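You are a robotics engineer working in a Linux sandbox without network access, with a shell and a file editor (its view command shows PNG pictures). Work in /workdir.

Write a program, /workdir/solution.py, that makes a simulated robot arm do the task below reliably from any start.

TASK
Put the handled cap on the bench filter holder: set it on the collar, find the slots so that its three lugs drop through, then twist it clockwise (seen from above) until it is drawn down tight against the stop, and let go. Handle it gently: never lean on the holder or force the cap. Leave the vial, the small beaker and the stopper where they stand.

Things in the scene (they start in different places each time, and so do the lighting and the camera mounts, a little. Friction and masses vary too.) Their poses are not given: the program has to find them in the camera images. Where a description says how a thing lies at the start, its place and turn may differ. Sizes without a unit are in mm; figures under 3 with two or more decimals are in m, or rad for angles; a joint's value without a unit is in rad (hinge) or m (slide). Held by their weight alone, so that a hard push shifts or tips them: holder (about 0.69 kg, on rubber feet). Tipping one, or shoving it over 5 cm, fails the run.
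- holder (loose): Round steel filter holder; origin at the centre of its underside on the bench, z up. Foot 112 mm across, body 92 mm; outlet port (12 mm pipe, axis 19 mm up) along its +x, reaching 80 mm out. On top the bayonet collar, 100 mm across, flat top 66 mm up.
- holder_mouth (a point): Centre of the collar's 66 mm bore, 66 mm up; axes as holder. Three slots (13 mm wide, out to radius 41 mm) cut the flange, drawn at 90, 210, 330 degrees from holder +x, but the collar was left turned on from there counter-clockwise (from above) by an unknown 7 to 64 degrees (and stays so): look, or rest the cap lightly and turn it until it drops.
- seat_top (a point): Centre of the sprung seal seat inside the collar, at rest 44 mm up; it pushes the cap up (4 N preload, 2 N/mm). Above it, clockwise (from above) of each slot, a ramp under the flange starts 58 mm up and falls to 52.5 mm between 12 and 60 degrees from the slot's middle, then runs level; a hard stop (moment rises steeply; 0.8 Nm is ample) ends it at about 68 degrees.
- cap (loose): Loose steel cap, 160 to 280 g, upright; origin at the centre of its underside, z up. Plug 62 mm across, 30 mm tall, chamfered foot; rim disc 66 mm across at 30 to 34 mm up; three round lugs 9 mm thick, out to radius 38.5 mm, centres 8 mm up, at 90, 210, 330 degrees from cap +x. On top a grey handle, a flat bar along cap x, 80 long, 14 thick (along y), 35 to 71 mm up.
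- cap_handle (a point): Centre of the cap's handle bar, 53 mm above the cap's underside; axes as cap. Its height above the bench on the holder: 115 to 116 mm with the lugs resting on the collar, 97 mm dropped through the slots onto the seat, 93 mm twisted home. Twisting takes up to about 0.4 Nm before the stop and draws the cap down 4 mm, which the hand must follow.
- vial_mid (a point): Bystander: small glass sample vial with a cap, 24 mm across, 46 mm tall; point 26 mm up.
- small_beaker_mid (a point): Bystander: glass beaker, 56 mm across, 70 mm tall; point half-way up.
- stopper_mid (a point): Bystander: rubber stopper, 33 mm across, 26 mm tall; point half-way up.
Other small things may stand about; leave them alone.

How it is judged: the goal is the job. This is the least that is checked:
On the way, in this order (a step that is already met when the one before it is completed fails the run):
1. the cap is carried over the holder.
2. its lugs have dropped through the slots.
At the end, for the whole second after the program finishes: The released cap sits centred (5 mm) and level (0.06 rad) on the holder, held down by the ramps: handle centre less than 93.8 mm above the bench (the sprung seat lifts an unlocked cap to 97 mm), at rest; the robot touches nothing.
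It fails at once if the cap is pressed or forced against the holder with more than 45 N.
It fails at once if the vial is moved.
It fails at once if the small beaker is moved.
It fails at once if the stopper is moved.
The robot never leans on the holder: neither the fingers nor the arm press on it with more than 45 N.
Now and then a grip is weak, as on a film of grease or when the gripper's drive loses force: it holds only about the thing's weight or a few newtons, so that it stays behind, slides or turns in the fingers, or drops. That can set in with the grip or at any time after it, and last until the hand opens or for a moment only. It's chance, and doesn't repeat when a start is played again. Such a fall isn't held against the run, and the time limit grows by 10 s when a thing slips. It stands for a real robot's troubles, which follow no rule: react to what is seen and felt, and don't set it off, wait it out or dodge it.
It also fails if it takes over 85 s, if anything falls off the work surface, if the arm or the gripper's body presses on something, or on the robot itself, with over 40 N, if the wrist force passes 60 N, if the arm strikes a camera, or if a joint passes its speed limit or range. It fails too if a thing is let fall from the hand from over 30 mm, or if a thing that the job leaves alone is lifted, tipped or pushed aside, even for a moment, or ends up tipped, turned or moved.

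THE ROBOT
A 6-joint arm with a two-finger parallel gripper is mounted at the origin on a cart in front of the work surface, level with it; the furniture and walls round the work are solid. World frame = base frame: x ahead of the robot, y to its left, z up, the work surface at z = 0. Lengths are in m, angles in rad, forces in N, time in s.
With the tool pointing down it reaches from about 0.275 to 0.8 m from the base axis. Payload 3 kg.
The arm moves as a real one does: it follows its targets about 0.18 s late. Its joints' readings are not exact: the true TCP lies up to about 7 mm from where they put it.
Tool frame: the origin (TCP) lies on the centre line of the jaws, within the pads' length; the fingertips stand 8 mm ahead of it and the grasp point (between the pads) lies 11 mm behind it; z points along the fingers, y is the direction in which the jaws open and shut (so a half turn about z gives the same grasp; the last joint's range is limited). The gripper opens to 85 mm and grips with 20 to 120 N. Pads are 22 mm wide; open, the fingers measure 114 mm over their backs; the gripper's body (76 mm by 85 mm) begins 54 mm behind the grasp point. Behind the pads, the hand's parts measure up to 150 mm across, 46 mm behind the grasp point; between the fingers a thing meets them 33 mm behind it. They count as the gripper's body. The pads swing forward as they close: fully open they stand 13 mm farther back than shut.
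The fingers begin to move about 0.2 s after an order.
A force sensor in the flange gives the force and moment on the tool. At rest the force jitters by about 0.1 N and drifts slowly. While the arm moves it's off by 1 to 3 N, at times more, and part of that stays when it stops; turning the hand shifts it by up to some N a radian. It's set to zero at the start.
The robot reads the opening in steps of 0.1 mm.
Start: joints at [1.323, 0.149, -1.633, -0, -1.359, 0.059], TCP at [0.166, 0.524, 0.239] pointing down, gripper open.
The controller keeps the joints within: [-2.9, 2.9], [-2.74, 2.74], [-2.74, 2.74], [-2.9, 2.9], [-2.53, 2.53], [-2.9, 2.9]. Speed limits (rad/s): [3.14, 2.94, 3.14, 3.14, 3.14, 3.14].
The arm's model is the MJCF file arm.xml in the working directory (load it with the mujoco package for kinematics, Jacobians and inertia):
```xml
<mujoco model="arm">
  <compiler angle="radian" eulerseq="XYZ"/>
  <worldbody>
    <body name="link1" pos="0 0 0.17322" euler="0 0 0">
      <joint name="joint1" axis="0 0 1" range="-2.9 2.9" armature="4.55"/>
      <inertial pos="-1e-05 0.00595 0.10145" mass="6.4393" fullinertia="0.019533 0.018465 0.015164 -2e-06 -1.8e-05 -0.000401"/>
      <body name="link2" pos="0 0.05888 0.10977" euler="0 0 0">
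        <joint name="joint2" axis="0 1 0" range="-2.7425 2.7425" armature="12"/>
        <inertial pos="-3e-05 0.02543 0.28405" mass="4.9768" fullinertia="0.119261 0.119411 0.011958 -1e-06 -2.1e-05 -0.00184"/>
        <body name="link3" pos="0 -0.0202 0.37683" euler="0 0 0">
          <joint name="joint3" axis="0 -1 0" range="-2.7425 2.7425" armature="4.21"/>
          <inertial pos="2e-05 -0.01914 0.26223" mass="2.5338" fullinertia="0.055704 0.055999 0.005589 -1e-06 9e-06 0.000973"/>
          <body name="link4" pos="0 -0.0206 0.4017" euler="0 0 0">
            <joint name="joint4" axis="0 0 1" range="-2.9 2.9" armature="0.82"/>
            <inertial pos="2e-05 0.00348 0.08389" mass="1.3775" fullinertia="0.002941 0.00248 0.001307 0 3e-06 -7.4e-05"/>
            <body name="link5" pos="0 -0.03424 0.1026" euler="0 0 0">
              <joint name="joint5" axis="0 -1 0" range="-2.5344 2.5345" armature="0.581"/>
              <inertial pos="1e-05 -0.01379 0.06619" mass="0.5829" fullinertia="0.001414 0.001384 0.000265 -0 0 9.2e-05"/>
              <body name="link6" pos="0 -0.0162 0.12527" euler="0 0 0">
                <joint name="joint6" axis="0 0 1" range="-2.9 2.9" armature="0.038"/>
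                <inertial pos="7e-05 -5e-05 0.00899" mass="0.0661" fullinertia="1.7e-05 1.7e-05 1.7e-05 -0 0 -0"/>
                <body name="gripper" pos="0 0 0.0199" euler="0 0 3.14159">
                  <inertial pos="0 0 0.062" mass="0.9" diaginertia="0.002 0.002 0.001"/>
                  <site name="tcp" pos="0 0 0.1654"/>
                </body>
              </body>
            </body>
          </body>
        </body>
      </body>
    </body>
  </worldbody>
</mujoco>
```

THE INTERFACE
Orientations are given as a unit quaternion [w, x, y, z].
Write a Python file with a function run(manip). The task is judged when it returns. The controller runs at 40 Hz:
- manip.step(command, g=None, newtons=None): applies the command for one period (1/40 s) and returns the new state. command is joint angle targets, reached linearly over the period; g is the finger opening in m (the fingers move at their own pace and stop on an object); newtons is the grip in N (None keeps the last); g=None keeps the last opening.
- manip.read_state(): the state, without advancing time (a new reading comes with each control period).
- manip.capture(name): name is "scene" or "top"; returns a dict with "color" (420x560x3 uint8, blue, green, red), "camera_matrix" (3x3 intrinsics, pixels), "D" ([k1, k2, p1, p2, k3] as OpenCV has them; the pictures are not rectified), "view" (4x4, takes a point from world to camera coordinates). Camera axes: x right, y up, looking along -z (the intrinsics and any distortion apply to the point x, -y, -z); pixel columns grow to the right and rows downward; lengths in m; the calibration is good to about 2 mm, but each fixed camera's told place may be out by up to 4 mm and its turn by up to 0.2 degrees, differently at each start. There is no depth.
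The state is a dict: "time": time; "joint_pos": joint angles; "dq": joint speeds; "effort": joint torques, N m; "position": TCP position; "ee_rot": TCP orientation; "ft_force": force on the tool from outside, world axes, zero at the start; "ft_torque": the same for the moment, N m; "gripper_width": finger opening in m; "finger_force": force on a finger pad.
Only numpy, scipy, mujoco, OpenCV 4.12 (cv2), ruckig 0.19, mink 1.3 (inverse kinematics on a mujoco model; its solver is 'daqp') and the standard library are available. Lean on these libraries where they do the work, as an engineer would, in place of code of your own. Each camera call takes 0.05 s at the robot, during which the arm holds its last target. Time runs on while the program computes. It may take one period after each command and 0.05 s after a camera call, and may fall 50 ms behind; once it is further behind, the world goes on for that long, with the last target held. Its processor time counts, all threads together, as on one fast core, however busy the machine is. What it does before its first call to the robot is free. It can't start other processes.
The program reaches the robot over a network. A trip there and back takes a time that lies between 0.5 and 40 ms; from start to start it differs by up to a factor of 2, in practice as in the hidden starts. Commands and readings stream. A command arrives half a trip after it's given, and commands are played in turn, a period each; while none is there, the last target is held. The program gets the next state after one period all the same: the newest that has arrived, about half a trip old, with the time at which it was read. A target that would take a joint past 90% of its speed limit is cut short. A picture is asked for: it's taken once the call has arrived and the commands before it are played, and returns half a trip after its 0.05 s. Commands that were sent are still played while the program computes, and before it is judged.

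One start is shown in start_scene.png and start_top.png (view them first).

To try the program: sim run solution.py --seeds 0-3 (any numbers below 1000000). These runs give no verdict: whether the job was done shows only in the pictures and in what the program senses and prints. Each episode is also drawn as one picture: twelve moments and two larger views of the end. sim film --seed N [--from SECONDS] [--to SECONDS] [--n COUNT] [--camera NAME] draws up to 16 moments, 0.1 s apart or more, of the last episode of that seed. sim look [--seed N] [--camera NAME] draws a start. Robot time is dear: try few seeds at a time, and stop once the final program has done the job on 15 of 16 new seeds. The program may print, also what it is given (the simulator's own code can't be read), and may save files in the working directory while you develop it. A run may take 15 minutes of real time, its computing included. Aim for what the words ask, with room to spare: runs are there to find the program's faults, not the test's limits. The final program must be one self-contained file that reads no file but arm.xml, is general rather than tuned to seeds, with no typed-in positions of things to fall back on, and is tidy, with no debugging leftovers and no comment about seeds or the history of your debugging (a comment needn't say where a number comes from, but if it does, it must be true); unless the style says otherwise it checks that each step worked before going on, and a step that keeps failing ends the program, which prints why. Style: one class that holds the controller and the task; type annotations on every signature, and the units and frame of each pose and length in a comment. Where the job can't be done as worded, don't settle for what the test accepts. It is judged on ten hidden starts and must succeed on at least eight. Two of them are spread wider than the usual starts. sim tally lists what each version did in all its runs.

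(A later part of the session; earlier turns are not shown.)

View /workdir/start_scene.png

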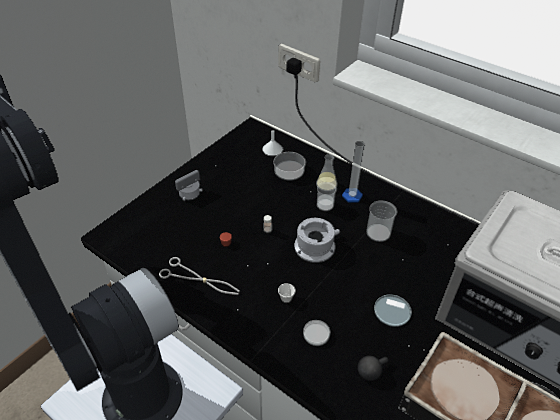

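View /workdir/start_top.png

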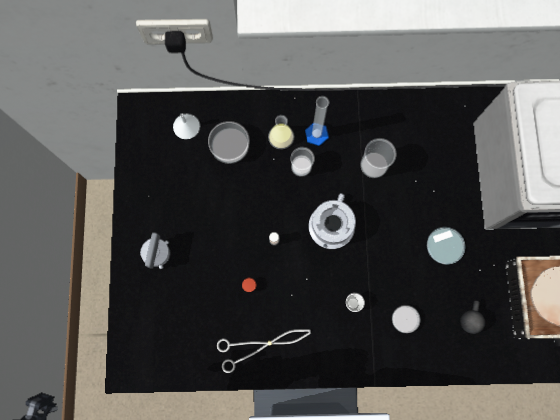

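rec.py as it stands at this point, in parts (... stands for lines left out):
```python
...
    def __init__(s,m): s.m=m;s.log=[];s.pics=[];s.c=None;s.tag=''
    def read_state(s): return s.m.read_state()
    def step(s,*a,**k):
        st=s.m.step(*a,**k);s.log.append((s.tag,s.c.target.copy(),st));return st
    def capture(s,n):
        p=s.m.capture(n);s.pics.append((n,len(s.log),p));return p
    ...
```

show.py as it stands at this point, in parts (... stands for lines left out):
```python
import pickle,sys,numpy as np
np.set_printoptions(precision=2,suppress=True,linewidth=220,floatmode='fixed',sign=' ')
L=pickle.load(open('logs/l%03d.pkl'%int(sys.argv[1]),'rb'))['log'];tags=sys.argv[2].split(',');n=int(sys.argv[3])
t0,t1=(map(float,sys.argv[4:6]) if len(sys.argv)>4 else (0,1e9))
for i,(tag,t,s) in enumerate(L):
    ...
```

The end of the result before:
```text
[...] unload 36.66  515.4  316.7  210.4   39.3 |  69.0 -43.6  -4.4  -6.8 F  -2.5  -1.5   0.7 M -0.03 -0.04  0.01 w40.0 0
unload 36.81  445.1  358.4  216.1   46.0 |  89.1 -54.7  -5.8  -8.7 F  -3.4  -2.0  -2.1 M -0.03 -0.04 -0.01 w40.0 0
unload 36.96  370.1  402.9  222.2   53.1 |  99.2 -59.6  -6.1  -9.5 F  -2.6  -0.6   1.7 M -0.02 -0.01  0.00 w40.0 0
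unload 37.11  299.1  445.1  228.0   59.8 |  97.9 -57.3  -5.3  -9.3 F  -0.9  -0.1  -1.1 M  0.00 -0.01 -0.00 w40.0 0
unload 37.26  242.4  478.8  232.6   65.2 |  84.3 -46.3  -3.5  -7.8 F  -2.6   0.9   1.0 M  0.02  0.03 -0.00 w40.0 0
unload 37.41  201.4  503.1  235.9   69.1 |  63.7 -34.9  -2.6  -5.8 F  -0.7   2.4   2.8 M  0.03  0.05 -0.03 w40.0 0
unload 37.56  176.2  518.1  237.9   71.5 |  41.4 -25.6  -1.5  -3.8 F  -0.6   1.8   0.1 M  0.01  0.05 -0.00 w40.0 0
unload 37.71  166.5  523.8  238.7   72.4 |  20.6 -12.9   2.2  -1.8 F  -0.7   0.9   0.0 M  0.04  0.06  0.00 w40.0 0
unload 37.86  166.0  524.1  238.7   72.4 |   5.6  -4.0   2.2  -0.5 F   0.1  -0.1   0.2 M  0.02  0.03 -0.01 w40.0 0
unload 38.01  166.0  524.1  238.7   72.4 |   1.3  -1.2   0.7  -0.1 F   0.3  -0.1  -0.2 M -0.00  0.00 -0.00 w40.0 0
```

```bash
cd /workdir; sed -i 's/st=s.m.step(\*a,\*\*k);/st=dict(s.m.step(*a,**k));st["cmd"]=np.array(a[0]);/' rec.py
cat > plot.py <<'E'
import cv2,numpy as np
COL=[(0,0,220),(0,150,0),(220,0,0),(0,140,220),(160,0,160),(90,90,90)]
def plot(t,rows,fn='p.png',W=1700,H=200):
    out=[]
    for name,Y in rows:
        Y=np.asarray(Y,float).reshape(len(t),-1);im=np.full((H,W,3),255,np.uint8)
        lo,hi=Y.min(),Y.max()+1e-9;X=60+(t-t[0])/(t[-1]-t[0])*(W-70);f=lambda y:H-12-(y-lo)/(hi-lo)*(H-24)
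        st=10**np.floor(np.log10((hi-lo)/2.5));st*= 5 if (hi-lo)/st>18 else 2 if (hi-lo)/st>9 else 1
        for y in np.arange(np.ceil(lo/st),hi/st)*st:
            cv2.line(im,(60,int(f(y))),(W,int(f(y))),(225,)*3);cv2.putText(im,'%.4g'%y,(0,int(f(y))+4),0,.4,(0,0,0))
        for x in range(int(t[0])+1,int(t[-1])+1):
            u=int(np.interp(x,t,X));cv2.line(im,(u,0),(u,H),(225,)*3);cv2.putText(im,str(x),(u,H-2),0,.35,(0,0,0))
        for k in range(Y.shape[1]):cv2.polylines(im,[np.c_[X,f(Y[:,k])].astype(np.int32)],False,COL[k],1,cv2.LINE_AA)
        cv2.putText(im,name,(70,14),0,.5,(0,0,0));im[-1]=0;out.append(im)
    cv2.imwrite(fn,np.vstack(out))
E
cat > j.py <<'E'
from solution import *;from plot import plot;import pickle
L=pickle.load(open('logs/l001.pkl','rb'))['log']
class M:
    def read_state(s):return L[0][2]
    def step(s,q,*a):Q.append(q.copy());return L[0][2]
Q=[];c=CapFitter(M())
for _,t,s in L:c.target=t;c.step()
Q=np.array(Q);t=np.array([s['time'] for *_,s in L]);q=np.array([s['joint_pos'] for *_,s in L]);e=np.array([s['effort'] for *_,s in L])
k=(t>17.5)&(t<35);R=[]
for j in (0,1,2,4):
    R+=[(f'q{j+1} cmd(red) meas(green) mrad',(np.c_[Q[k,j],q[k,j]]-Q[k,j][0])*1e3),(f'effort{j+1}',e[k,j])]
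plot(t[k],R)
E
python j.py
```

View /workdir/p.png

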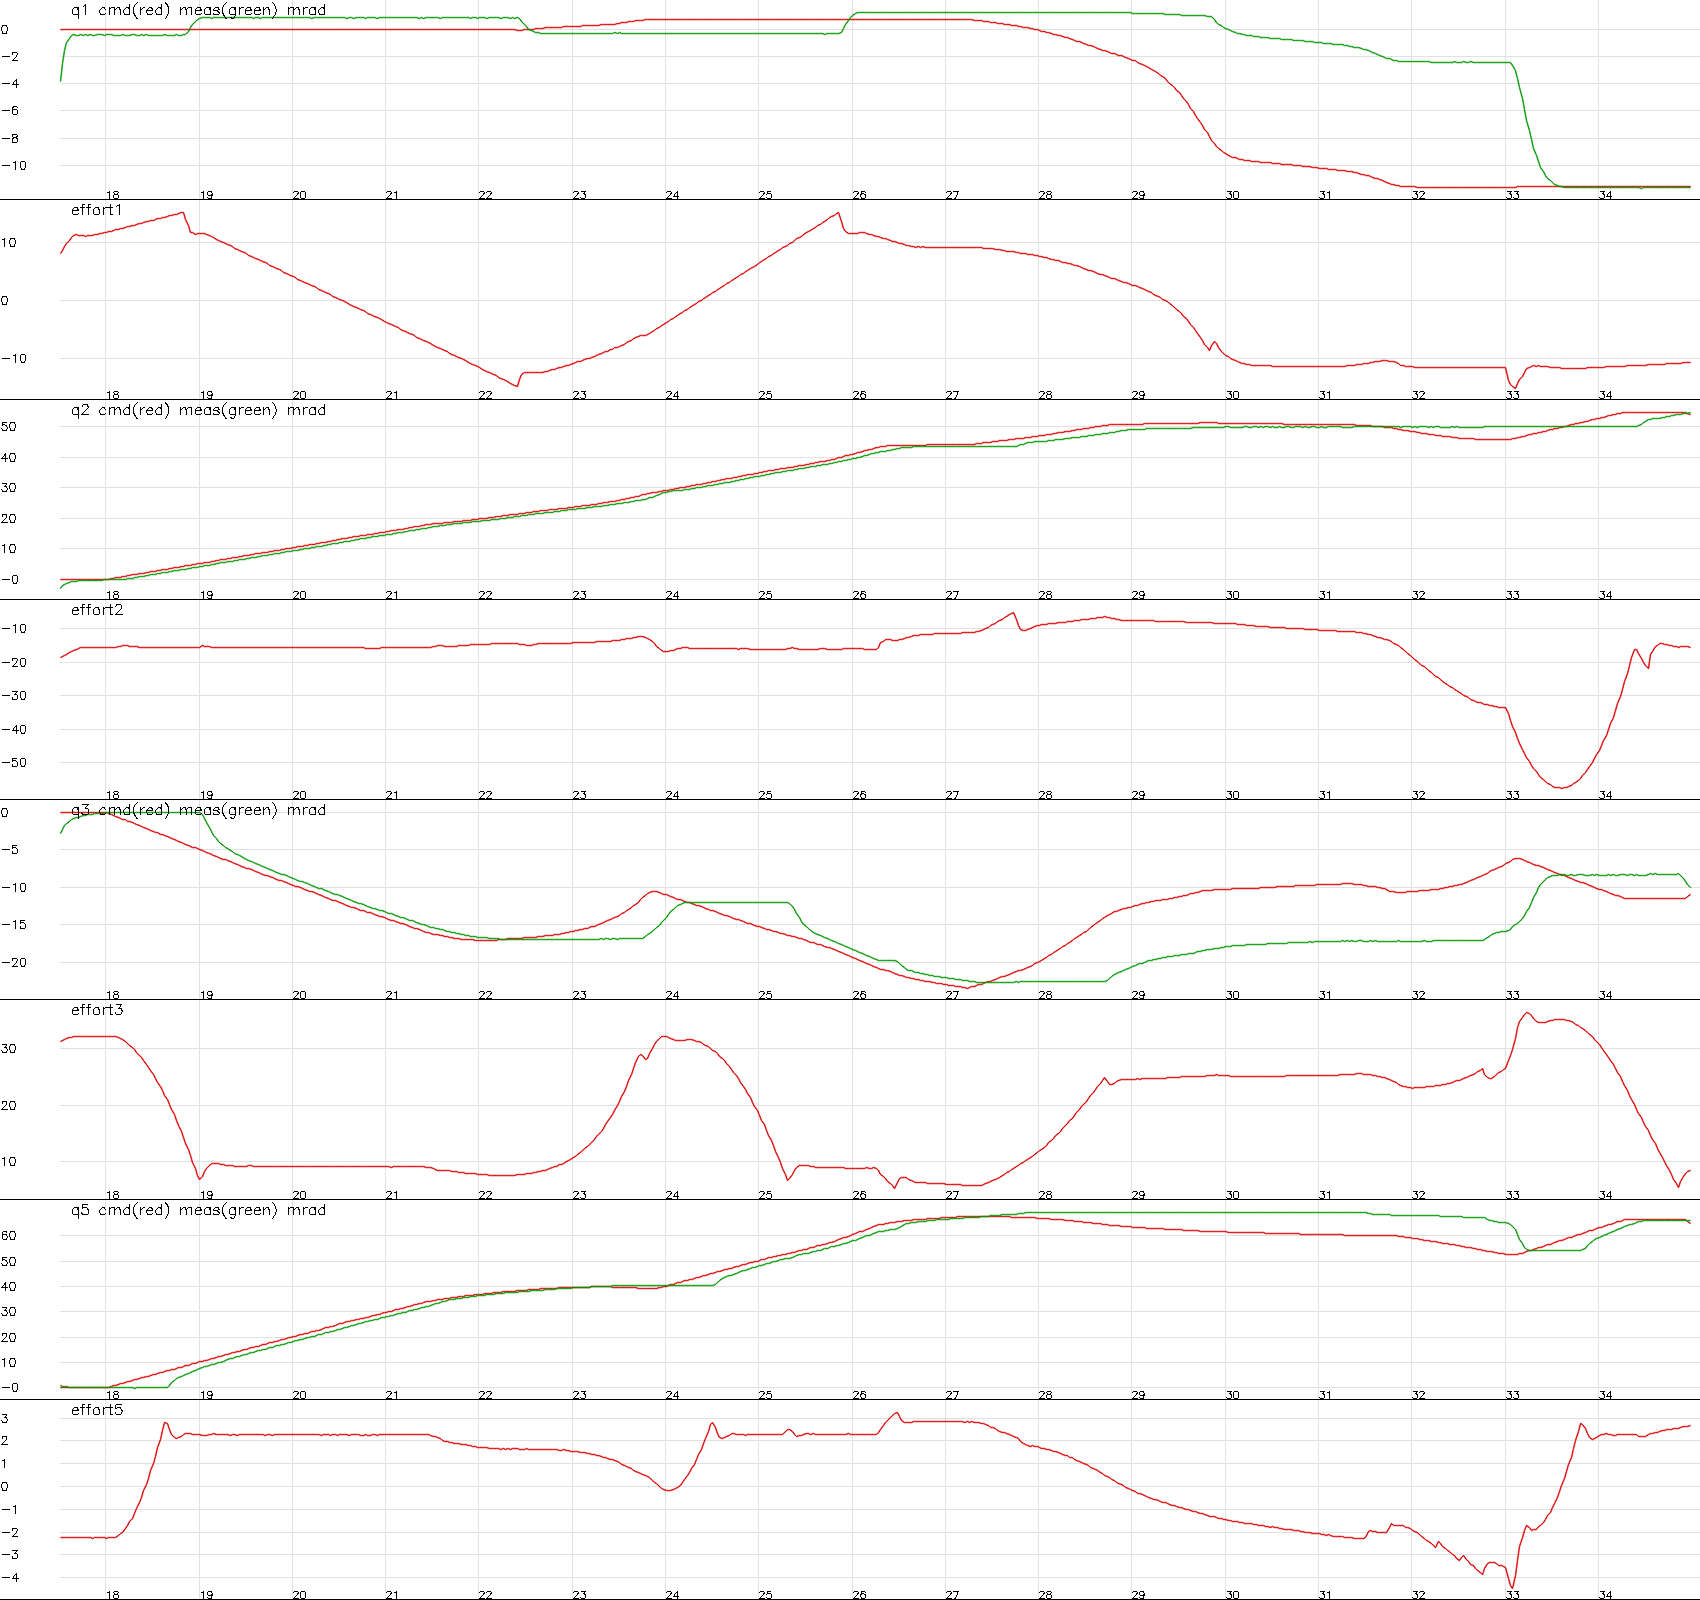

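```bash
cd /workdir; python - <<'E'
s=open('solution.py').read()
a=s.index('COLLAR_Z = 0.066');b=s.index('# ------')
s=s[:a]+'''# Heights (m) above the bench
COLLAR_Z = 0.066           # top of the collar
THROUGH_Z = 0.048          # with its underside lower than this, the cap's lugs are in the collar
HOME_Z = 0.040             # the cap's underside when twisted home
CARRY_Z = 0.040            # the cap's underside on a clear route
HOP_Z = 0.095              # the cap's underside on its way over the collar
CLEAR_Z = 0.115            # the cap's underside when it must pass over other things
TRAVEL_Z = 0.190           # the TCP when the hand travels empty

GRIP_Z = 0.050             # m, TCP above the cap's underside when it holds the handle
DISC_Z = 0.040             # m, TCP above the cap's underside with open fingertips on the rim disc
CLEARANCE = 0.065          # m, level distance kept between the cap's axis and other things

STOP_TURN = np.radians(68)  # rad, clockwise from the slots to the stop
STOP_MOMENT = 0.6          # N m, shows that the stop is reached
GRIP = 90.0                # N
LIGHT_PRESS = 5.0          # N, for feeling
SEAT_PRESS = 11.0          # N, takes the seal spring's load off the ramps while twisting
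BUMP = 30.0                # N, a change of force that ends a free move
TRIES = 3                  # a step that fails this often ends the program


'''+s[b:]
s=s.replace('''Picture = dict[str, Any]   # a camera's picture and calibration, see `prepare`
''','''Picture = dict[str, Any]   # a camera's picture and calibration, see `prepare`
Step = Callable[[], Any]   # a step of the task, which returns the step to do next
''')
s=s.replace("from functools import partial","from collections import Counter\nfrom functools import partial")
s=s[:s.index('def turning_part')]
s+='''# ----------------------------------------------------------------------- controller and task

class CapFitter:
    """The arm's controller and the task.

    The joints have much dry friction, so small corrections in contact come late. The cap is
    therefore gripped on its axis and lined up by sight beside the holder; it then only has to
    sink, and only the last joint has to turn.
    """

    def __init__(self, manip: Any) -> None:
        cv2.setNumThreads(1)
        self.manip = manip
        self.arm = mink.Configuration(mujoco.MjModel.from_xml_path("arm.xml"))
        self.tcp_task = mink.FrameTask("tcp", "site", position_cost=1.0, orientation_cost=0.3)
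        self.state = manip.read_state()
        self.arm.update(self.state["joint_pos"])
        self.target = self.hand()           # commanded hand pose
        self.park = self.hand()             # hand pose that leaves both cameras a free view
        self.last_held = self.hand()        # hand pose when the handle was last in the fingers
        self.opening = 0.085                # m, commanded
        self.zero = np.zeros(4)             # N and N m, see `load`
        self.failures: Counter[str] = Counter()

        self.cap = np.zeros(4)              # cap's pose on the bench, from both cameras
        self.holder = np.zeros(4)           # holder's pose, as the scene camera has it
        self.slot = 0.0                     # rad, heading of a slot
        self.via = self.spot = np.zeros(2)  # m, xy, see `plan_route`
        self.carry_z = CLEAR_Z              # m, see `plan_route`
        self.cap_turn = 0.0                 # rad, the held cap's yaw minus the hand's
        self.entry = np.zeros(4)            # hand pose over the collar, lugs above the slots

    # Sensing

    def hand(self) -> Array:
        """The measured hand pose; its yaw is unwrapped to follow the last joint."""
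        w, x, y, z = self.state["ee_rot"]
        heading = np.arctan2(2 * (x * y + w * z), 1 - 2 * (y * y + z * z))
        near = self.state["joint_pos"][0] - self.state["joint_pos"][5]
        return np.r_[self.state["position"], near + wrap(heading - near)]

    def cap_height(self) -> float:
        """Height (m) of the held cap's underside above the bench, if it has not slid."""
        return float(self.state["position"][2] - GRIP_Z)

    def load(self) -> Array:
        """Force (N) and moment about z (N m) on the hand, less those at the last `settle`."""
        return np.r_[self.state["ft_force"], self.state["ft_torque"][2]] - self.zero

    def holding(self) -> bool:
        """Whether the handle is between the closed fingers."""
        return self.opening == 0 and self.state["gripper_width"] > 0.008

    def firm(self) -> bool:
        """Whether the pads lie flat and hard on the handle."""
        return (self.holding() and self.state["gripper_width"] < 0.016
                and self.state["finger_force"] > GRIP / 2)

    def sight_cap(self) -> Array | None:
        """Where the scene camera sees the held cap's axis, less the measured TCP (m, xy).

        This takes up the grip's offset and the errors of both the joints and the camera's mount.
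        It assumes `cap_height`: a cap that has slid down seems nearer to the camera.
        """
        picture = prepare(self.manip.capture("scene"))
        hand = self.hand()
        guess = np.r_[hand[:2], self.cap_height(), hand[3] + self.cap_turn]

        def plug_edge(pose: Array) -> tuple[Array, Array]:
            """The part of the cap's outline that the fingers can't hide."""
            points, normals = outline(picture, CAP, pose)
            return points[points[:, 2] < 0.026], normals[points[:, 2] < 0.026]

        points, normals = plug_edge(guess)
        span = np.arange(-0.036, 0.037, 0.002)                  # m
        shifts = np.array(list(product(span, span, [0.0])))
        uv = pixels(picture, placed(points, guess) + shifts[:, None])
        inside, outside = (sample(picture["mask"], uv + px * normals) for px in (-1.0, 1.5))
        guess[:3] += shifts[(inside - outside).mean(axis=1).argmax()]
        share, pose = fit_edges(picture, plug_edge, guess, [0, 1], on_bench=True)
        print('DBG sight %.2f'%share,(pose-hand)[:2]*1e3,self.load())
        return pose[:2] - hand[:2] if share > 0.5 and self.holding() else None

    # Motion

    def tick(self) -> None:
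        """Command the target for one period."""
        half = self.target[3] / 2
        self.tcp_task.set_target(mink.SE3(np.r_[0, np.cos(half), np.sin(half), 0, self.target[:3]]))
        for _ in range(2):
            speed = mink.solve_ik(self.arm, [self.tcp_task], DT, "daqp", damping=1e-6)
            self.arm.integrate_inplace(speed, DT)
        self.state = self.manip.step(self.arm.q, self.opening, GRIP)
        if self.holding():
            self.last_held = self.hand()

    def wait(self, seconds: float) -> None:
        """Hold the target."""
        for _ in range(round(seconds / DT)):
            self.tick()

    def settle(self) -> None:
        """Let the free hand come to rest on its target, and zero the load."""
        self.wait(0.3)
        for _ in range(round(1.2 / DT)):
            if np.linalg.norm((self.hand() - self.target)[:3]) < 0.0007:
                break
            self.tick()
        readings = []
        for _ in range(8):
            self.tick()
            readings.append(self.load())
        self.zero += np.mean(readings, axis=0)

    def glide(self, goal: Array, speed: float, bump: float) -> bool:
        """Take the hand straight to a pose (speed in m/s); False if it stopped at `bump` (N)."""
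        plan = ruckig.InputParameter(4)
        plan.current_position, plan.target_position = self.target.tolist(), goal.tolist()
        plan.max_velocity = [speed] * 3 + [1.5]
        plan.max_acceleration = [0.7] * 3 + [4.0]
        plan.max_jerk = [5.0] * 3 + [25.0]
        plan.synchronization = ruckig.Synchronization.Phase
        path = ruckig.Trajectory(4)
        ruckig.Ruckig(4).calculate(plan, path)
        before = self.load()
        for time in np.arange(DT, path.duration + DT, DT):
            self.target = np.array(path.at_time(min(time, path.duration))[0])
            self.tick()
            if np.linalg.norm((self.load() - before)[:3]) > bump:
                for self.target in np.linspace(self.target, self.hand(), 4)[1:]:
                    self.tick()
                return False
        return True

    def move(self, goal: Array, speed: float = 0.2) -> None:
        """Take the hand straight to a pose through free space (speed in m/s)."""
        if not self.glide(goal, speed, BUMP):
            raise RuntimeError("the hand met something on a free move")

    def at_z(self, z: float) -> Array:
        """The target pose, moved up or down to this TCP height (m)."""
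        return np.r_[self.target[:2], z, self.target[3]]

    def press(self, force: float, turn_rate: float = 0.0) -> None:
        """One period of pressing down (N) and turning (rad/s); a free hand sinks at 7 mm/s."""
        lack = force - self.load()[2]
        sink = 0.0003 * lack + 0.005 * np.clip(lack / force, 0, 1) ** 3         # m/s
        self.target[2] = min(self.target[2] - DT * sink, self.hand()[2] + 0.001)
        self.target[3] += DT * turn_rate
        self.tick()

    def approach(self, z: float) -> None:
        """Sink slowly to just above the TCP height (m) where contact is due, or until touched."""
        if self.target[2] > z + 0.006:
            self.glide(self.at_z(z + 0.006), 0.012, bump=4.0)

    def touch_down(self, z: float, depth: float) -> bool:
        """Sink until contact, due at TCP height z; False if there is none `depth` lower (m)."""
        self.approach(z)
        felt = 0
        while felt < 6 and self.target[2] > z - depth:
            self.press(LIGHT_PRESS)
            felt = felt + 1 if self.load()[2] > 0.7 * LIGHT_PRESS else 0
        return felt > 0

    def open_fingers(self) -> None:
        """Let go of the handle."""
        self.opening = 0.040
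        for _ in range(round(2.0 / DT)):
            self.tick()
            if self.state["gripper_width"] > 0.036:
                return
        raise RuntimeError("the fingers did not open")

    def close_fingers(self) -> bool:
        """Close slowly enough to centre the cap without rocking it; True if the grip is firm."""
        while self.opening > 0:
            self.opening = max(self.opening - 0.060 * DT, 0.0)
            self.tick()
        for _ in range(round(0.8 / DT)):
            self.tick()
            if self.firm():
                break
        self.wait(0.15)
        return self.firm()

    # The task

    def run(self) -> None:
        """Do the steps in turn, each naming the next."""
        step: Step | None = self.survey
        try:
            while step is not None:
                step = step()
        except RuntimeError as error:
            print(f"Gave up at {self.state['time']:.1f} s: {error}.")

    def failed(self, step: Step, why: str, remedy: Step) -> Step:
        """Report and count a step's failure; returns the remedy unless it keeps failing."""
        print(f"{self.state['time']:.1f} s, {step.__name__}: {why}.")
        self.failures[step.__name__] += 1
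        if self.failures[step.__name__] >= TRIES:
            raise RuntimeError(f"{step.__name__} failed {TRIES} times ({why})")
        return remedy

    def survey(self) -> Step:
        """From the parked pose, find the cap, the holder and its slots, and plan the carry."""
        pictures = [prepare(self.manip.capture(name)) for name in ("top", "scene")]
        score, caps = search(pictures, CAP, 0.033)
        if score < 0.68:
            return self.failed(self.survey, "no upright cap is seen on the bench", self.survey)
        caps = [fit_edges(picture, partial(outline, picture, CAP), pose, [0, 1, 3], True)[1]
                for picture, pose in zip(pictures, caps)]
        score, holders = search(pictures, HOLDER, 0.053)
        if score < 0.6:
            return self.failed(self.survey, "the holder is not seen", self.survey)
        shares, holders = zip(*map(fit_rim, pictures, holders))
        if shares[1] < 0.5:
            return self.failed(self.survey, "the collar is not seen clearly", self.survey)
        self.cap = 0.6 * caps[0] + 0.4 * caps[1]
        self.holder = holders[1]
        self.slot = slot_heading(pictures, holders)
        top, scene = (without(picture, CAP, pose) for picture, pose in zip(pictures, caps))
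        self.via, self.spot, self.carry_z = plan_route(top, scene, caps[0][:2], holders[0])
        return self.pick

    def pick(self) -> Step:
        """Grip the handle of the cap where it stands on the bench."""
        bearing = np.arctan2(self.cap[1], self.cap[0])
        yaw = bearing + wrap(self.cap[3] - bearing, np.pi)
        self.cap_turn, self.opening = self.cap[3] - yaw, 0.055
        self.move(np.r_[self.cap[:2], TRAVEL_Z, yaw], 0.4)
        self.move(self.at_z(GRIP_Z + 0.035))
        if not self.glide(self.at_z(GRIP_Z), 0.04, bump=10.0):
            return self.failed(self.pick, "the fingers met something", self.withdraw)
        self.settle()
        if not self.close_fingers():
            return self.failed(self.pick, "no firm grip on the handle", self.withdraw)
        return self.carry

    def carry(self) -> Step:
        """Take the cap to the spot beside the holder, turned as it will be at the stop."""
        middle = np.arctan2(self.holder[1], self.holder[0]) + STOP_TURN / 2     # wrist mid-range
        self.entry[3] = middle + wrap(self.slot - np.pi / 2 - self.cap_turn - middle, 2 * np.pi / 3)
        yaw, z = self.entry[3] - STOP_TURN, GRIP_Z + self.carry_z
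        for pose in (self.at_z(z), np.r_[self.via, z, yaw], np.r_[self.spot, z, yaw]):
            self.move(pose)
            self.wait(0.15)
            if not self.holding():
                return self.failed(self.carry, "the cap slipped out of the fingers", self.withdraw)
        return self.centre_grip

    def centre_grip(self) -> Step:
        """See from a turn in the air how far the grip is off the cap's axis, and move it there."""
        yaws = self.entry[3] - np.array([STOP_TURN, 0.0])
        self.move(self.at_z(GRIP_Z + CARRY_Z), 0.1)
        sights = []
        for yaw in yaws:
            self.move(np.r_[self.target[:3], yaw])
            self.settle()
            sights.append(self.sight_cap())
        if self.holding():
            self.touch_down(GRIP_Z, 0.008)
        if any(seen is None for seen in sights) or not self.holding():
            return self.failed(self.centre_grip, "the cap is not in the hand", self.withdraw)
        slid = self.cap_height()                                                # m
        bars = np.c_[np.cos(yaws), np.sin(yaws)]                                # along the handle
        chord = bars[1] - bars[0]
        off_axis = (sights[1] - sights[0]) @ chord / (chord @ chord)            # m
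        misfit = np.linalg.norm(sights[1] - sights[0] - off_axis * chord)       # m
        steady = abs(slid) < 0.003 and misfit < 0.002 and abs(off_axis) < 0.015
        print('DBG slid %.1f off %.1f misfit %.1f'%(slid*1e3,off_axis*1e3,misfit*1e3))
        goal = np.r_[self.hand()[:2] + steady * off_axis * bars[1], GRIP_Z, yaws[1]]
        self.open_fingers()
        self.move(goal, 0.05)
        self.settle()
        if not self.close_fingers():
            return self.failed(self.centre_grip, "no firm grip on the handle", self.withdraw)
        if not steady:
            return self.failed(self.centre_grip, "the cap slid in the fingers", self.centre_grip)
        return self.aim

    def aim(self) -> Step:
        """Find the hand pose at which the scene camera would see the cap centred on the collar."""
        standing = self.sight_cap()
        self.move(self.at_z(GRIP_Z + CARRY_Z), 0.1)
        self.settle()
        lifted = self.sight_cap()
        if (standing is None or lifted is None or not self.firm()
                or np.linalg.norm(lifted - standing) > 0.003):
            return self.failed(self.aim, "the cap slid in the fingers", self.centre_grip)
        self.entry[:3] = np.r_[self.holder[:2] - lifted, GRIP_Z + HOP_Z]
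        return self.hop

    def hop(self) -> Step:
        """Bring the cap over the collar."""
        self.move(self.at_z(self.entry[2]))
        self.wait(0.1)
        if not self.firm():
            return self.failed(self.hop, "the grip is giving way", self.centre_grip)
        self.move(self.entry)
        self.settle()
        if not self.holding():
            on_collar = np.linalg.norm((self.last_held - self.entry)[:2]) < 0.040
            return self.failed(self.hop, "the cap slipped out of the fingers",
                               self.regrip if on_collar else self.withdraw)
        return self.enter

    def enter(self) -> Step:
        """Lower the cap until its lugs are through the slots, turning to and fro if they rest."""
        self.approach(GRIP_Z + COLLAR_Z)
        start = self.target.copy()
        give = np.zeros(2)                                      # m, yielded to sideways forces
        resting, way, swing = 0.0, 1.0, np.radians(6)           # s, sign, rad
        for _ in range(round(15.0 / DT)):
            if not self.firm():
                return self.failed(self.enter, "the grip gave way", self.regrip)
            if self.cap_height() < THROUGH_Z:
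                self.entry[[0, 1, 3]] = self.hand()[[0, 1, 3]]
                return self.twist
            load = self.load()
            sideways = np.linalg.norm(load[:2])
            if sideways > 1.2:
                give += DT * 0.0008 * load[:2] * (1 - 1.2 / sideways)
            elif give.any():                                    # drop what the joints still owe
                along = give / np.linalg.norm(give)
                give -= 0.3 * along * max((self.target - self.hand())[:2] @ along - 0.0007, 0.0)
            self.target[:2] = start[:2] + give
            resting = resting + DT if load[2] > 0.7 * LIGHT_PRESS else 0.0
            if way * (self.target[3] - start[3]) > swing:
                way, swing = -way, swing + np.radians(4)
            if abs(load[3]) > 0.08:                             # a lug is on a slot's edge
                way = np.sign(load[3])
            searching = resting > 1.0 or abs(load[3]) > 0.08
            self.press(LIGHT_PRESS, way * np.radians(8) * searching)
        return self.failed(self.enter, "the lugs did not find the slots", self.take_back)

    def twist(self) -> Step:
        """Press the cap on the seat and turn it clockwise until the stop is felt."""
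        pressed = False
        for _ in range(round(14.0 / DT)):
            load, turn = self.load(), self.entry[3] - self.hand()[3]
            if not self.firm() or self.cap_height() < HOME_Z - 0.006:
                return self.failed(self.twist, "the grip gave way", self.regrip)
            if load[3] > STOP_MOMENT or turn > STOP_TURN + np.radians(20):
                break
            pressed = pressed or load[2] > SEAT_PRESS - 3.0
            rate = np.radians(22 if turn < STOP_TURN - np.radians(14) else 6)
            self.press(SEAT_PRESS, -rate * pressed)
        if load[3] <= STOP_MOMENT or turn < STOP_TURN - np.radians(10):
            return self.failed(self.twist, f"{load[3]:.2f} N m after {np.degrees(turn):.0f} degrees"
                               " is not the stop", self.regrip)
        print(f"Stop felt at {self.state['time']:.1f} s: {load[3]:.2f} N m after "
              f"{np.degrees(turn):.1f} degrees, handle centre about "
              f"{1000 * self.cap_height() + 53:.1f} mm up.")
        return self.release

    def release(self) -> None:
        """Ease the twisting moment, let go and lift the hand clear."""
        self.target[3] = self.hand()[3] + np.radians(1.0)
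        self.wait(0.3)
        self.open_fingers()
        self.move(self.at_z(TRAVEL_Z))
        self.wait(0.4)
        print(f"Done at {self.state['time']:.1f} s.")

    # Remedies

    def withdraw(self) -> Step:
        """Take the empty hand back to where both cameras see the bench."""
        self.open_fingers()
        self.move(self.at_z(TRAVEL_Z))
        self.move(self.park, 0.4)
        self.wait(0.4)
        return self.survey

    def regrip(self) -> Step:
        """Take a fresh grip of the cap on the holder, feeling for its rim disc to get the height."""
        lost, pose = not self.holding(), self.last_held.copy()
        self.open_fingers()
        # A cap that pried the fingers apart lags the hand's turn.
        pose[3] = np.clip(self.entry[3], pose[3], pose[3] + np.radians(12))
        pose[2] = GRIP_Z + HOP_Z if lost else pose[2] + 0.004
        self.move(self.at_z(pose[2]), 0.1)
        self.move(pose, 0.1)
        self.settle()
        if not self.touch_down(DISC_Z + COLLAR_Z, 0.036):
            return self.failed(self.regrip, "the cap is not on the holder", self.withdraw)
        self.move(self.at_z(self.hand()[2] + GRIP_Z - DISC_Z), 0.05)
        self.settle()
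        if not self.close_fingers():
            return self.failed(self.regrip, "no firm grip on the handle",
                               self.regrip if self.holding() else self.withdraw)
        if self.cap_height() < THROUGH_Z + 0.004:
            return self.twist
        return self.enter if np.linalg.norm((pose - self.entry)[:2]) < 0.002 else self.take_back

    def take_back(self) -> Step:
        """Lift the cap off the collar and return it to the spot, to line it up afresh."""
        self.move(self.at_z(GRIP_Z + HOP_Z + 0.005), 0.04)
        self.wait(0.2)
        if not self.holding():
            return self.failed(self.take_back, "the cap stayed behind", self.regrip)
        self.move(np.r_[self.spot, self.target[2], self.entry[3] - STOP_TURN])
        return self.centre_grip


def run(manip: Any) -> None:
    """Entry point."""
    CapFitter(manip).run()
'''
open('solution.py','w').write(s)
E
cat > dev.py <<'E'
import sys;sys.path.insert(0,'/workdir')
from solution import *
from rec import Rec
np.set_printoptions(precision=2,suppress=True,linewidth=200)
def go(m,hook=None):
    r=Rec(m);c=CapFitter(r);r.c=c
    try:
        step=c.survey;tl=[]
        while step:
            r.tag=step.__name__;tl.append('%s@%.1f'%(r.tag,c.state['time']))
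            if hook:hook(c,r)
            step=step()
        print(*tl,'carry_z',c.carry_z)
        r.tag='park';c.move(c.park,.4);c.wait(.4)
        for n in('top','scene'):r.capture(n)
    finally: r.save(holder=c.holder,slot=c.slot,entry=c.entry,cap_turn=c.cap_turn)
def run(m):go(m)
E
cat > tr.py <<'E'
import pickle,sys,numpy as np;from plot import plot
import cv2
ims=[]
for a in sys.argv[1:]:
    d=pickle.load(open('logs/l%03d.pkl'%int(a),'rb'));L=[l for l in d['log']]
    k=[i for i,l in enumerate(L) if l[0] in('enter','twist','release','regrip','take_back')];L=L[k[0]:k[-1]-35]
    t=np.array([s['time'] for *_,s in L]);P=np.array([s['position'] for *_,s in L]);T=np.array([l[1] for l in L]);F=np.array([np.r_[s['ft_force'],s['ft_torque'][2]] for *_,s in L]);F-=F[:4].mean(0)
    plot(t,[(f'{a}: height mm',np.minimum(P[:,2]*1e3-50,75)),('xy meas(r,g) cmd(b,o) mm',np.c_[P[:,:2]-T[0,:2],T[:,:2]-T[0,:2]]*1e3),('F xyz',F[:,:3]),('Mz, turn/100deg',np.c_[F[:,3],(T[0,3]-T[:,3])*.573])],W=900,H=170)
    ims.append(cv2.imread('p.png'))
if len(ims)%2:ims.append(ims[0]*0)
cv2.imwrite('p.png',np.vstack([np.hstack(ims[i:i+2]) for i in range(0,len(ims),2)]))
E
sim run dev.py --seeds 2-5; python tr.py 2 3 4 5
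```

View /workdir/p.png

```text
seed 2: ran (43.76 s, 2.0 s of it while the program computed)
  peaks (forces smoothed over 0.04 s; joint_speed as a share of its limit): {'wrist_N': 19.72, 'joint_speed': 0.47}
  printed:
    DBG sight 0.95 [-5.82 14.47] [ 0.11  0.21  0.15 -0.  ]
    DBG sight 0.95 [-7.56  5.59] [0.24 0.1  0.02 0.  ]
    DBG slid 0.4 off -8.1 misfit 0.0
    DBG sight 0.95 [0.59 9.04] [-0.95  0.07  0.02 -0.01]
    DBG sight 0.93 [-0.07  8.87] [ 0.02  0.04  0.09 -0.  ]
    Stop felt at 37.8 s: 0.60 N m after 70.5 degrees, handle centre about 92.9 mm up.
    Done at 39.8 s.
    survey@0.0 pick@0.0 carry@7.5 centre_grip@12.2 aim@22.1 hop@23.3 enter@25.8 twist@31.9 release@37.8 carry_z 0.115
    log 2
seed 3: stopped at 64.05 s: the program stopped with an error, or used up its computing time (64.05 s, 2.04 s of it while the program computed)
  peaks (forces smoothed over 0.04 s; joint_speed as a share of its limit): {'wrist_N': 15.7, 'joint_speed': 0.49}
  printed:
    Traceback (most recent call last):
      File "/workdir/dev.py", line 17, in run
        def run(m):go(m)
                   ~~^^^
      File "/workdir/dev.py", line 12, in go
        step=step()
      File "/workdir/solution.py", line 679, in twist
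        return self.failed(self.twist, f"{load[3]:.2f} N m after {np.degrees(turn):.0f} degrees"
               ~~~~~~~~~~~^^^^^^^^^^^^^^^^^^^^^^^^^^^^^^^^^^^^^^^^^^^^^^^^^^^^^^^^^^^^^^^^^^^^^^
      File "/workdir/solution.py", line 531, in failed
        raise RuntimeError(f"{step.__name__} failed {TRIES} times ({why})")
    RuntimeError: twist failed 3 times (0.35 N m after 88 degrees is not the stop)
    DBG sight 0.97 [-1.82  4.23] [-0.06 -0.09  0.22  0.  ]
    DBG sight 0.99 [-2.48  2.22] [-0.05  0.    0.05  0.01]
    DBG slid 0.3 off -1.9 misfit 0.1
    DBG sight 0.92 [-0.83  2.62] [ 0.55  0.5  -1.38  0.  ]
    DBG sight 0.96 [-1.01  2.77] [ 0.06 -0.07 -0.1  -0.01]
    42.2 s, twist: 0.46 N m after 88 degrees is not the stop.
    53.3 s, twist: 0.47 N m after 88 degrees is not the stop.
    64.0 s, twist: 0.35 N m after 88 degrees is not the stop.
    log 4
seed 4: stopped at 61.95 s: the program stopped with an error, or used up its computing time (61.95 s, 2.5 s of it while the program computed)
  peaks (forces smoothed over 0.04 s; joint_speed as a share of its limit): {'wrist_N': 13.71, 'joint_speed': 0.47}
  printed:
    Traceback (most recent call last):
      File "/workdir/dev.py", line 17, in run
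        def run(m):go(m)
                   ~~^^^
      File "/workdir/dev.py", line 12, in go
        step=step()
      File "/workdir/solution.py", line 679, in twist
        return self.failed(self.twist, f"{load[3]:.2f} N m after {np.degrees(turn):.0f} degrees"
               ~~~~~~~~~~~^^^^^^^^^^^^^^^^^^^^^^^^^^^^^^^^^^^^^^^^^^^^^^^^^^^^^^^^^^^^^^^^^^^^^^
      File "/workdir/solution.py", line 531, in failed
        raise RuntimeError(f"{step.__name__} failed {TRIES} times ({why})")
    RuntimeError: twist failed 3 times (0.22 N m after 88 degrees is not the stop)
    DBG sight 0.95 [0.19 5.94] [-0.05 -0.03  0.02 -0.01]
    DBG sight 0.99 [-2.21  8.53] [-0.18  0.1  -0.03 -0.  ]
    DBG slid 0.8 off 3.2 misfit 0.2
    DBG sight 1.00 [-2.6   5.96] [-0.25 -0.34 -0.04  0.01]
    DBG sight 1.00 [-2.72  5.85] [ 0.15  0.02 -0.21 -0.  ]
    39.3 s, twist: 0.38 N m after 88 degrees is not the stop.
    51.2 s, twist: 0.32 N m after 88 degrees is not the stop.
    61.9 s, twist: 0.22 N m after 88 degrees is not the stop.
    log 5
seed 5: stopped at 61.73 s: the program stopped with an error, or used up its computing time (61.73 s, 2.37 s of it while the program computed)
  peaks (forces smoothed over 0.04 s; joint_speed as a share of its limit): {'wrist_N': 15.28, 'joint_speed': 0.47}
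  printed:
    Traceback (most recent call last):
      File "/workdir/dev.py", line 17, in run
        def run(m):go(m)
                   ~~^^^
      File "/workdir/dev.py", line 12, in go
        step=step()
      File "/workdir/solution.py", line 679, in twist
        return self.failed(self.twist, f"{load[3]:.2f} N m after {np.degrees(turn):.0f} degrees"
               ~~~~~~~~~~~^^^^^^^^^^^^^^^^^^^^^^^^^^^^^^^^^^^^^^^^^^^^^^^^^^^^^^^^^^^^^^^^^^^^^^
      File "/workdir/solution.py", line 531, in failed
        raise RuntimeError(f"{step.__name__} failed {TRIES} times ({why})")
    RuntimeError: twist failed 3 times (0.22 N m after 88 degrees is not the stop)
    DBG sight 0.87 [-1.74  6.53] [ 0.08 -0.04  0.17  0.  ]
    DBG sight 0.84 [-0.19  3.12] [-0.06 -0.23  0.01  0.  ]
    DBG slid 0.3 off -3.3 misfit 0.3
    DBG sight 0.85 [2.47 6.09] [-0.68  0.02 -0.75 -0.02]
    DBG sight 0.82 [1.88 6.24] [ 0.21 -0.01 -0.17  0.01]
    39.2 s, twist: 0.29 N m after 88 degrees is not the stop.
    50.2 s, twist: 0.39 N m after 88 degrees is not the stop.
    61.7 s, twist: 0.22 N m after 88 degrees is not the stop.
    log 3
seed 2 drawn, picture: /workdir/pics/film_18_2.png
seed 3 drawn, picture: /workdir/pics/film_18_3.png
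seed 4 drawn, picture: /workdir/pics/film_18_4.png
seed 5 drawn, picture: /workdir/pics/film_18_5.png
4 run
```

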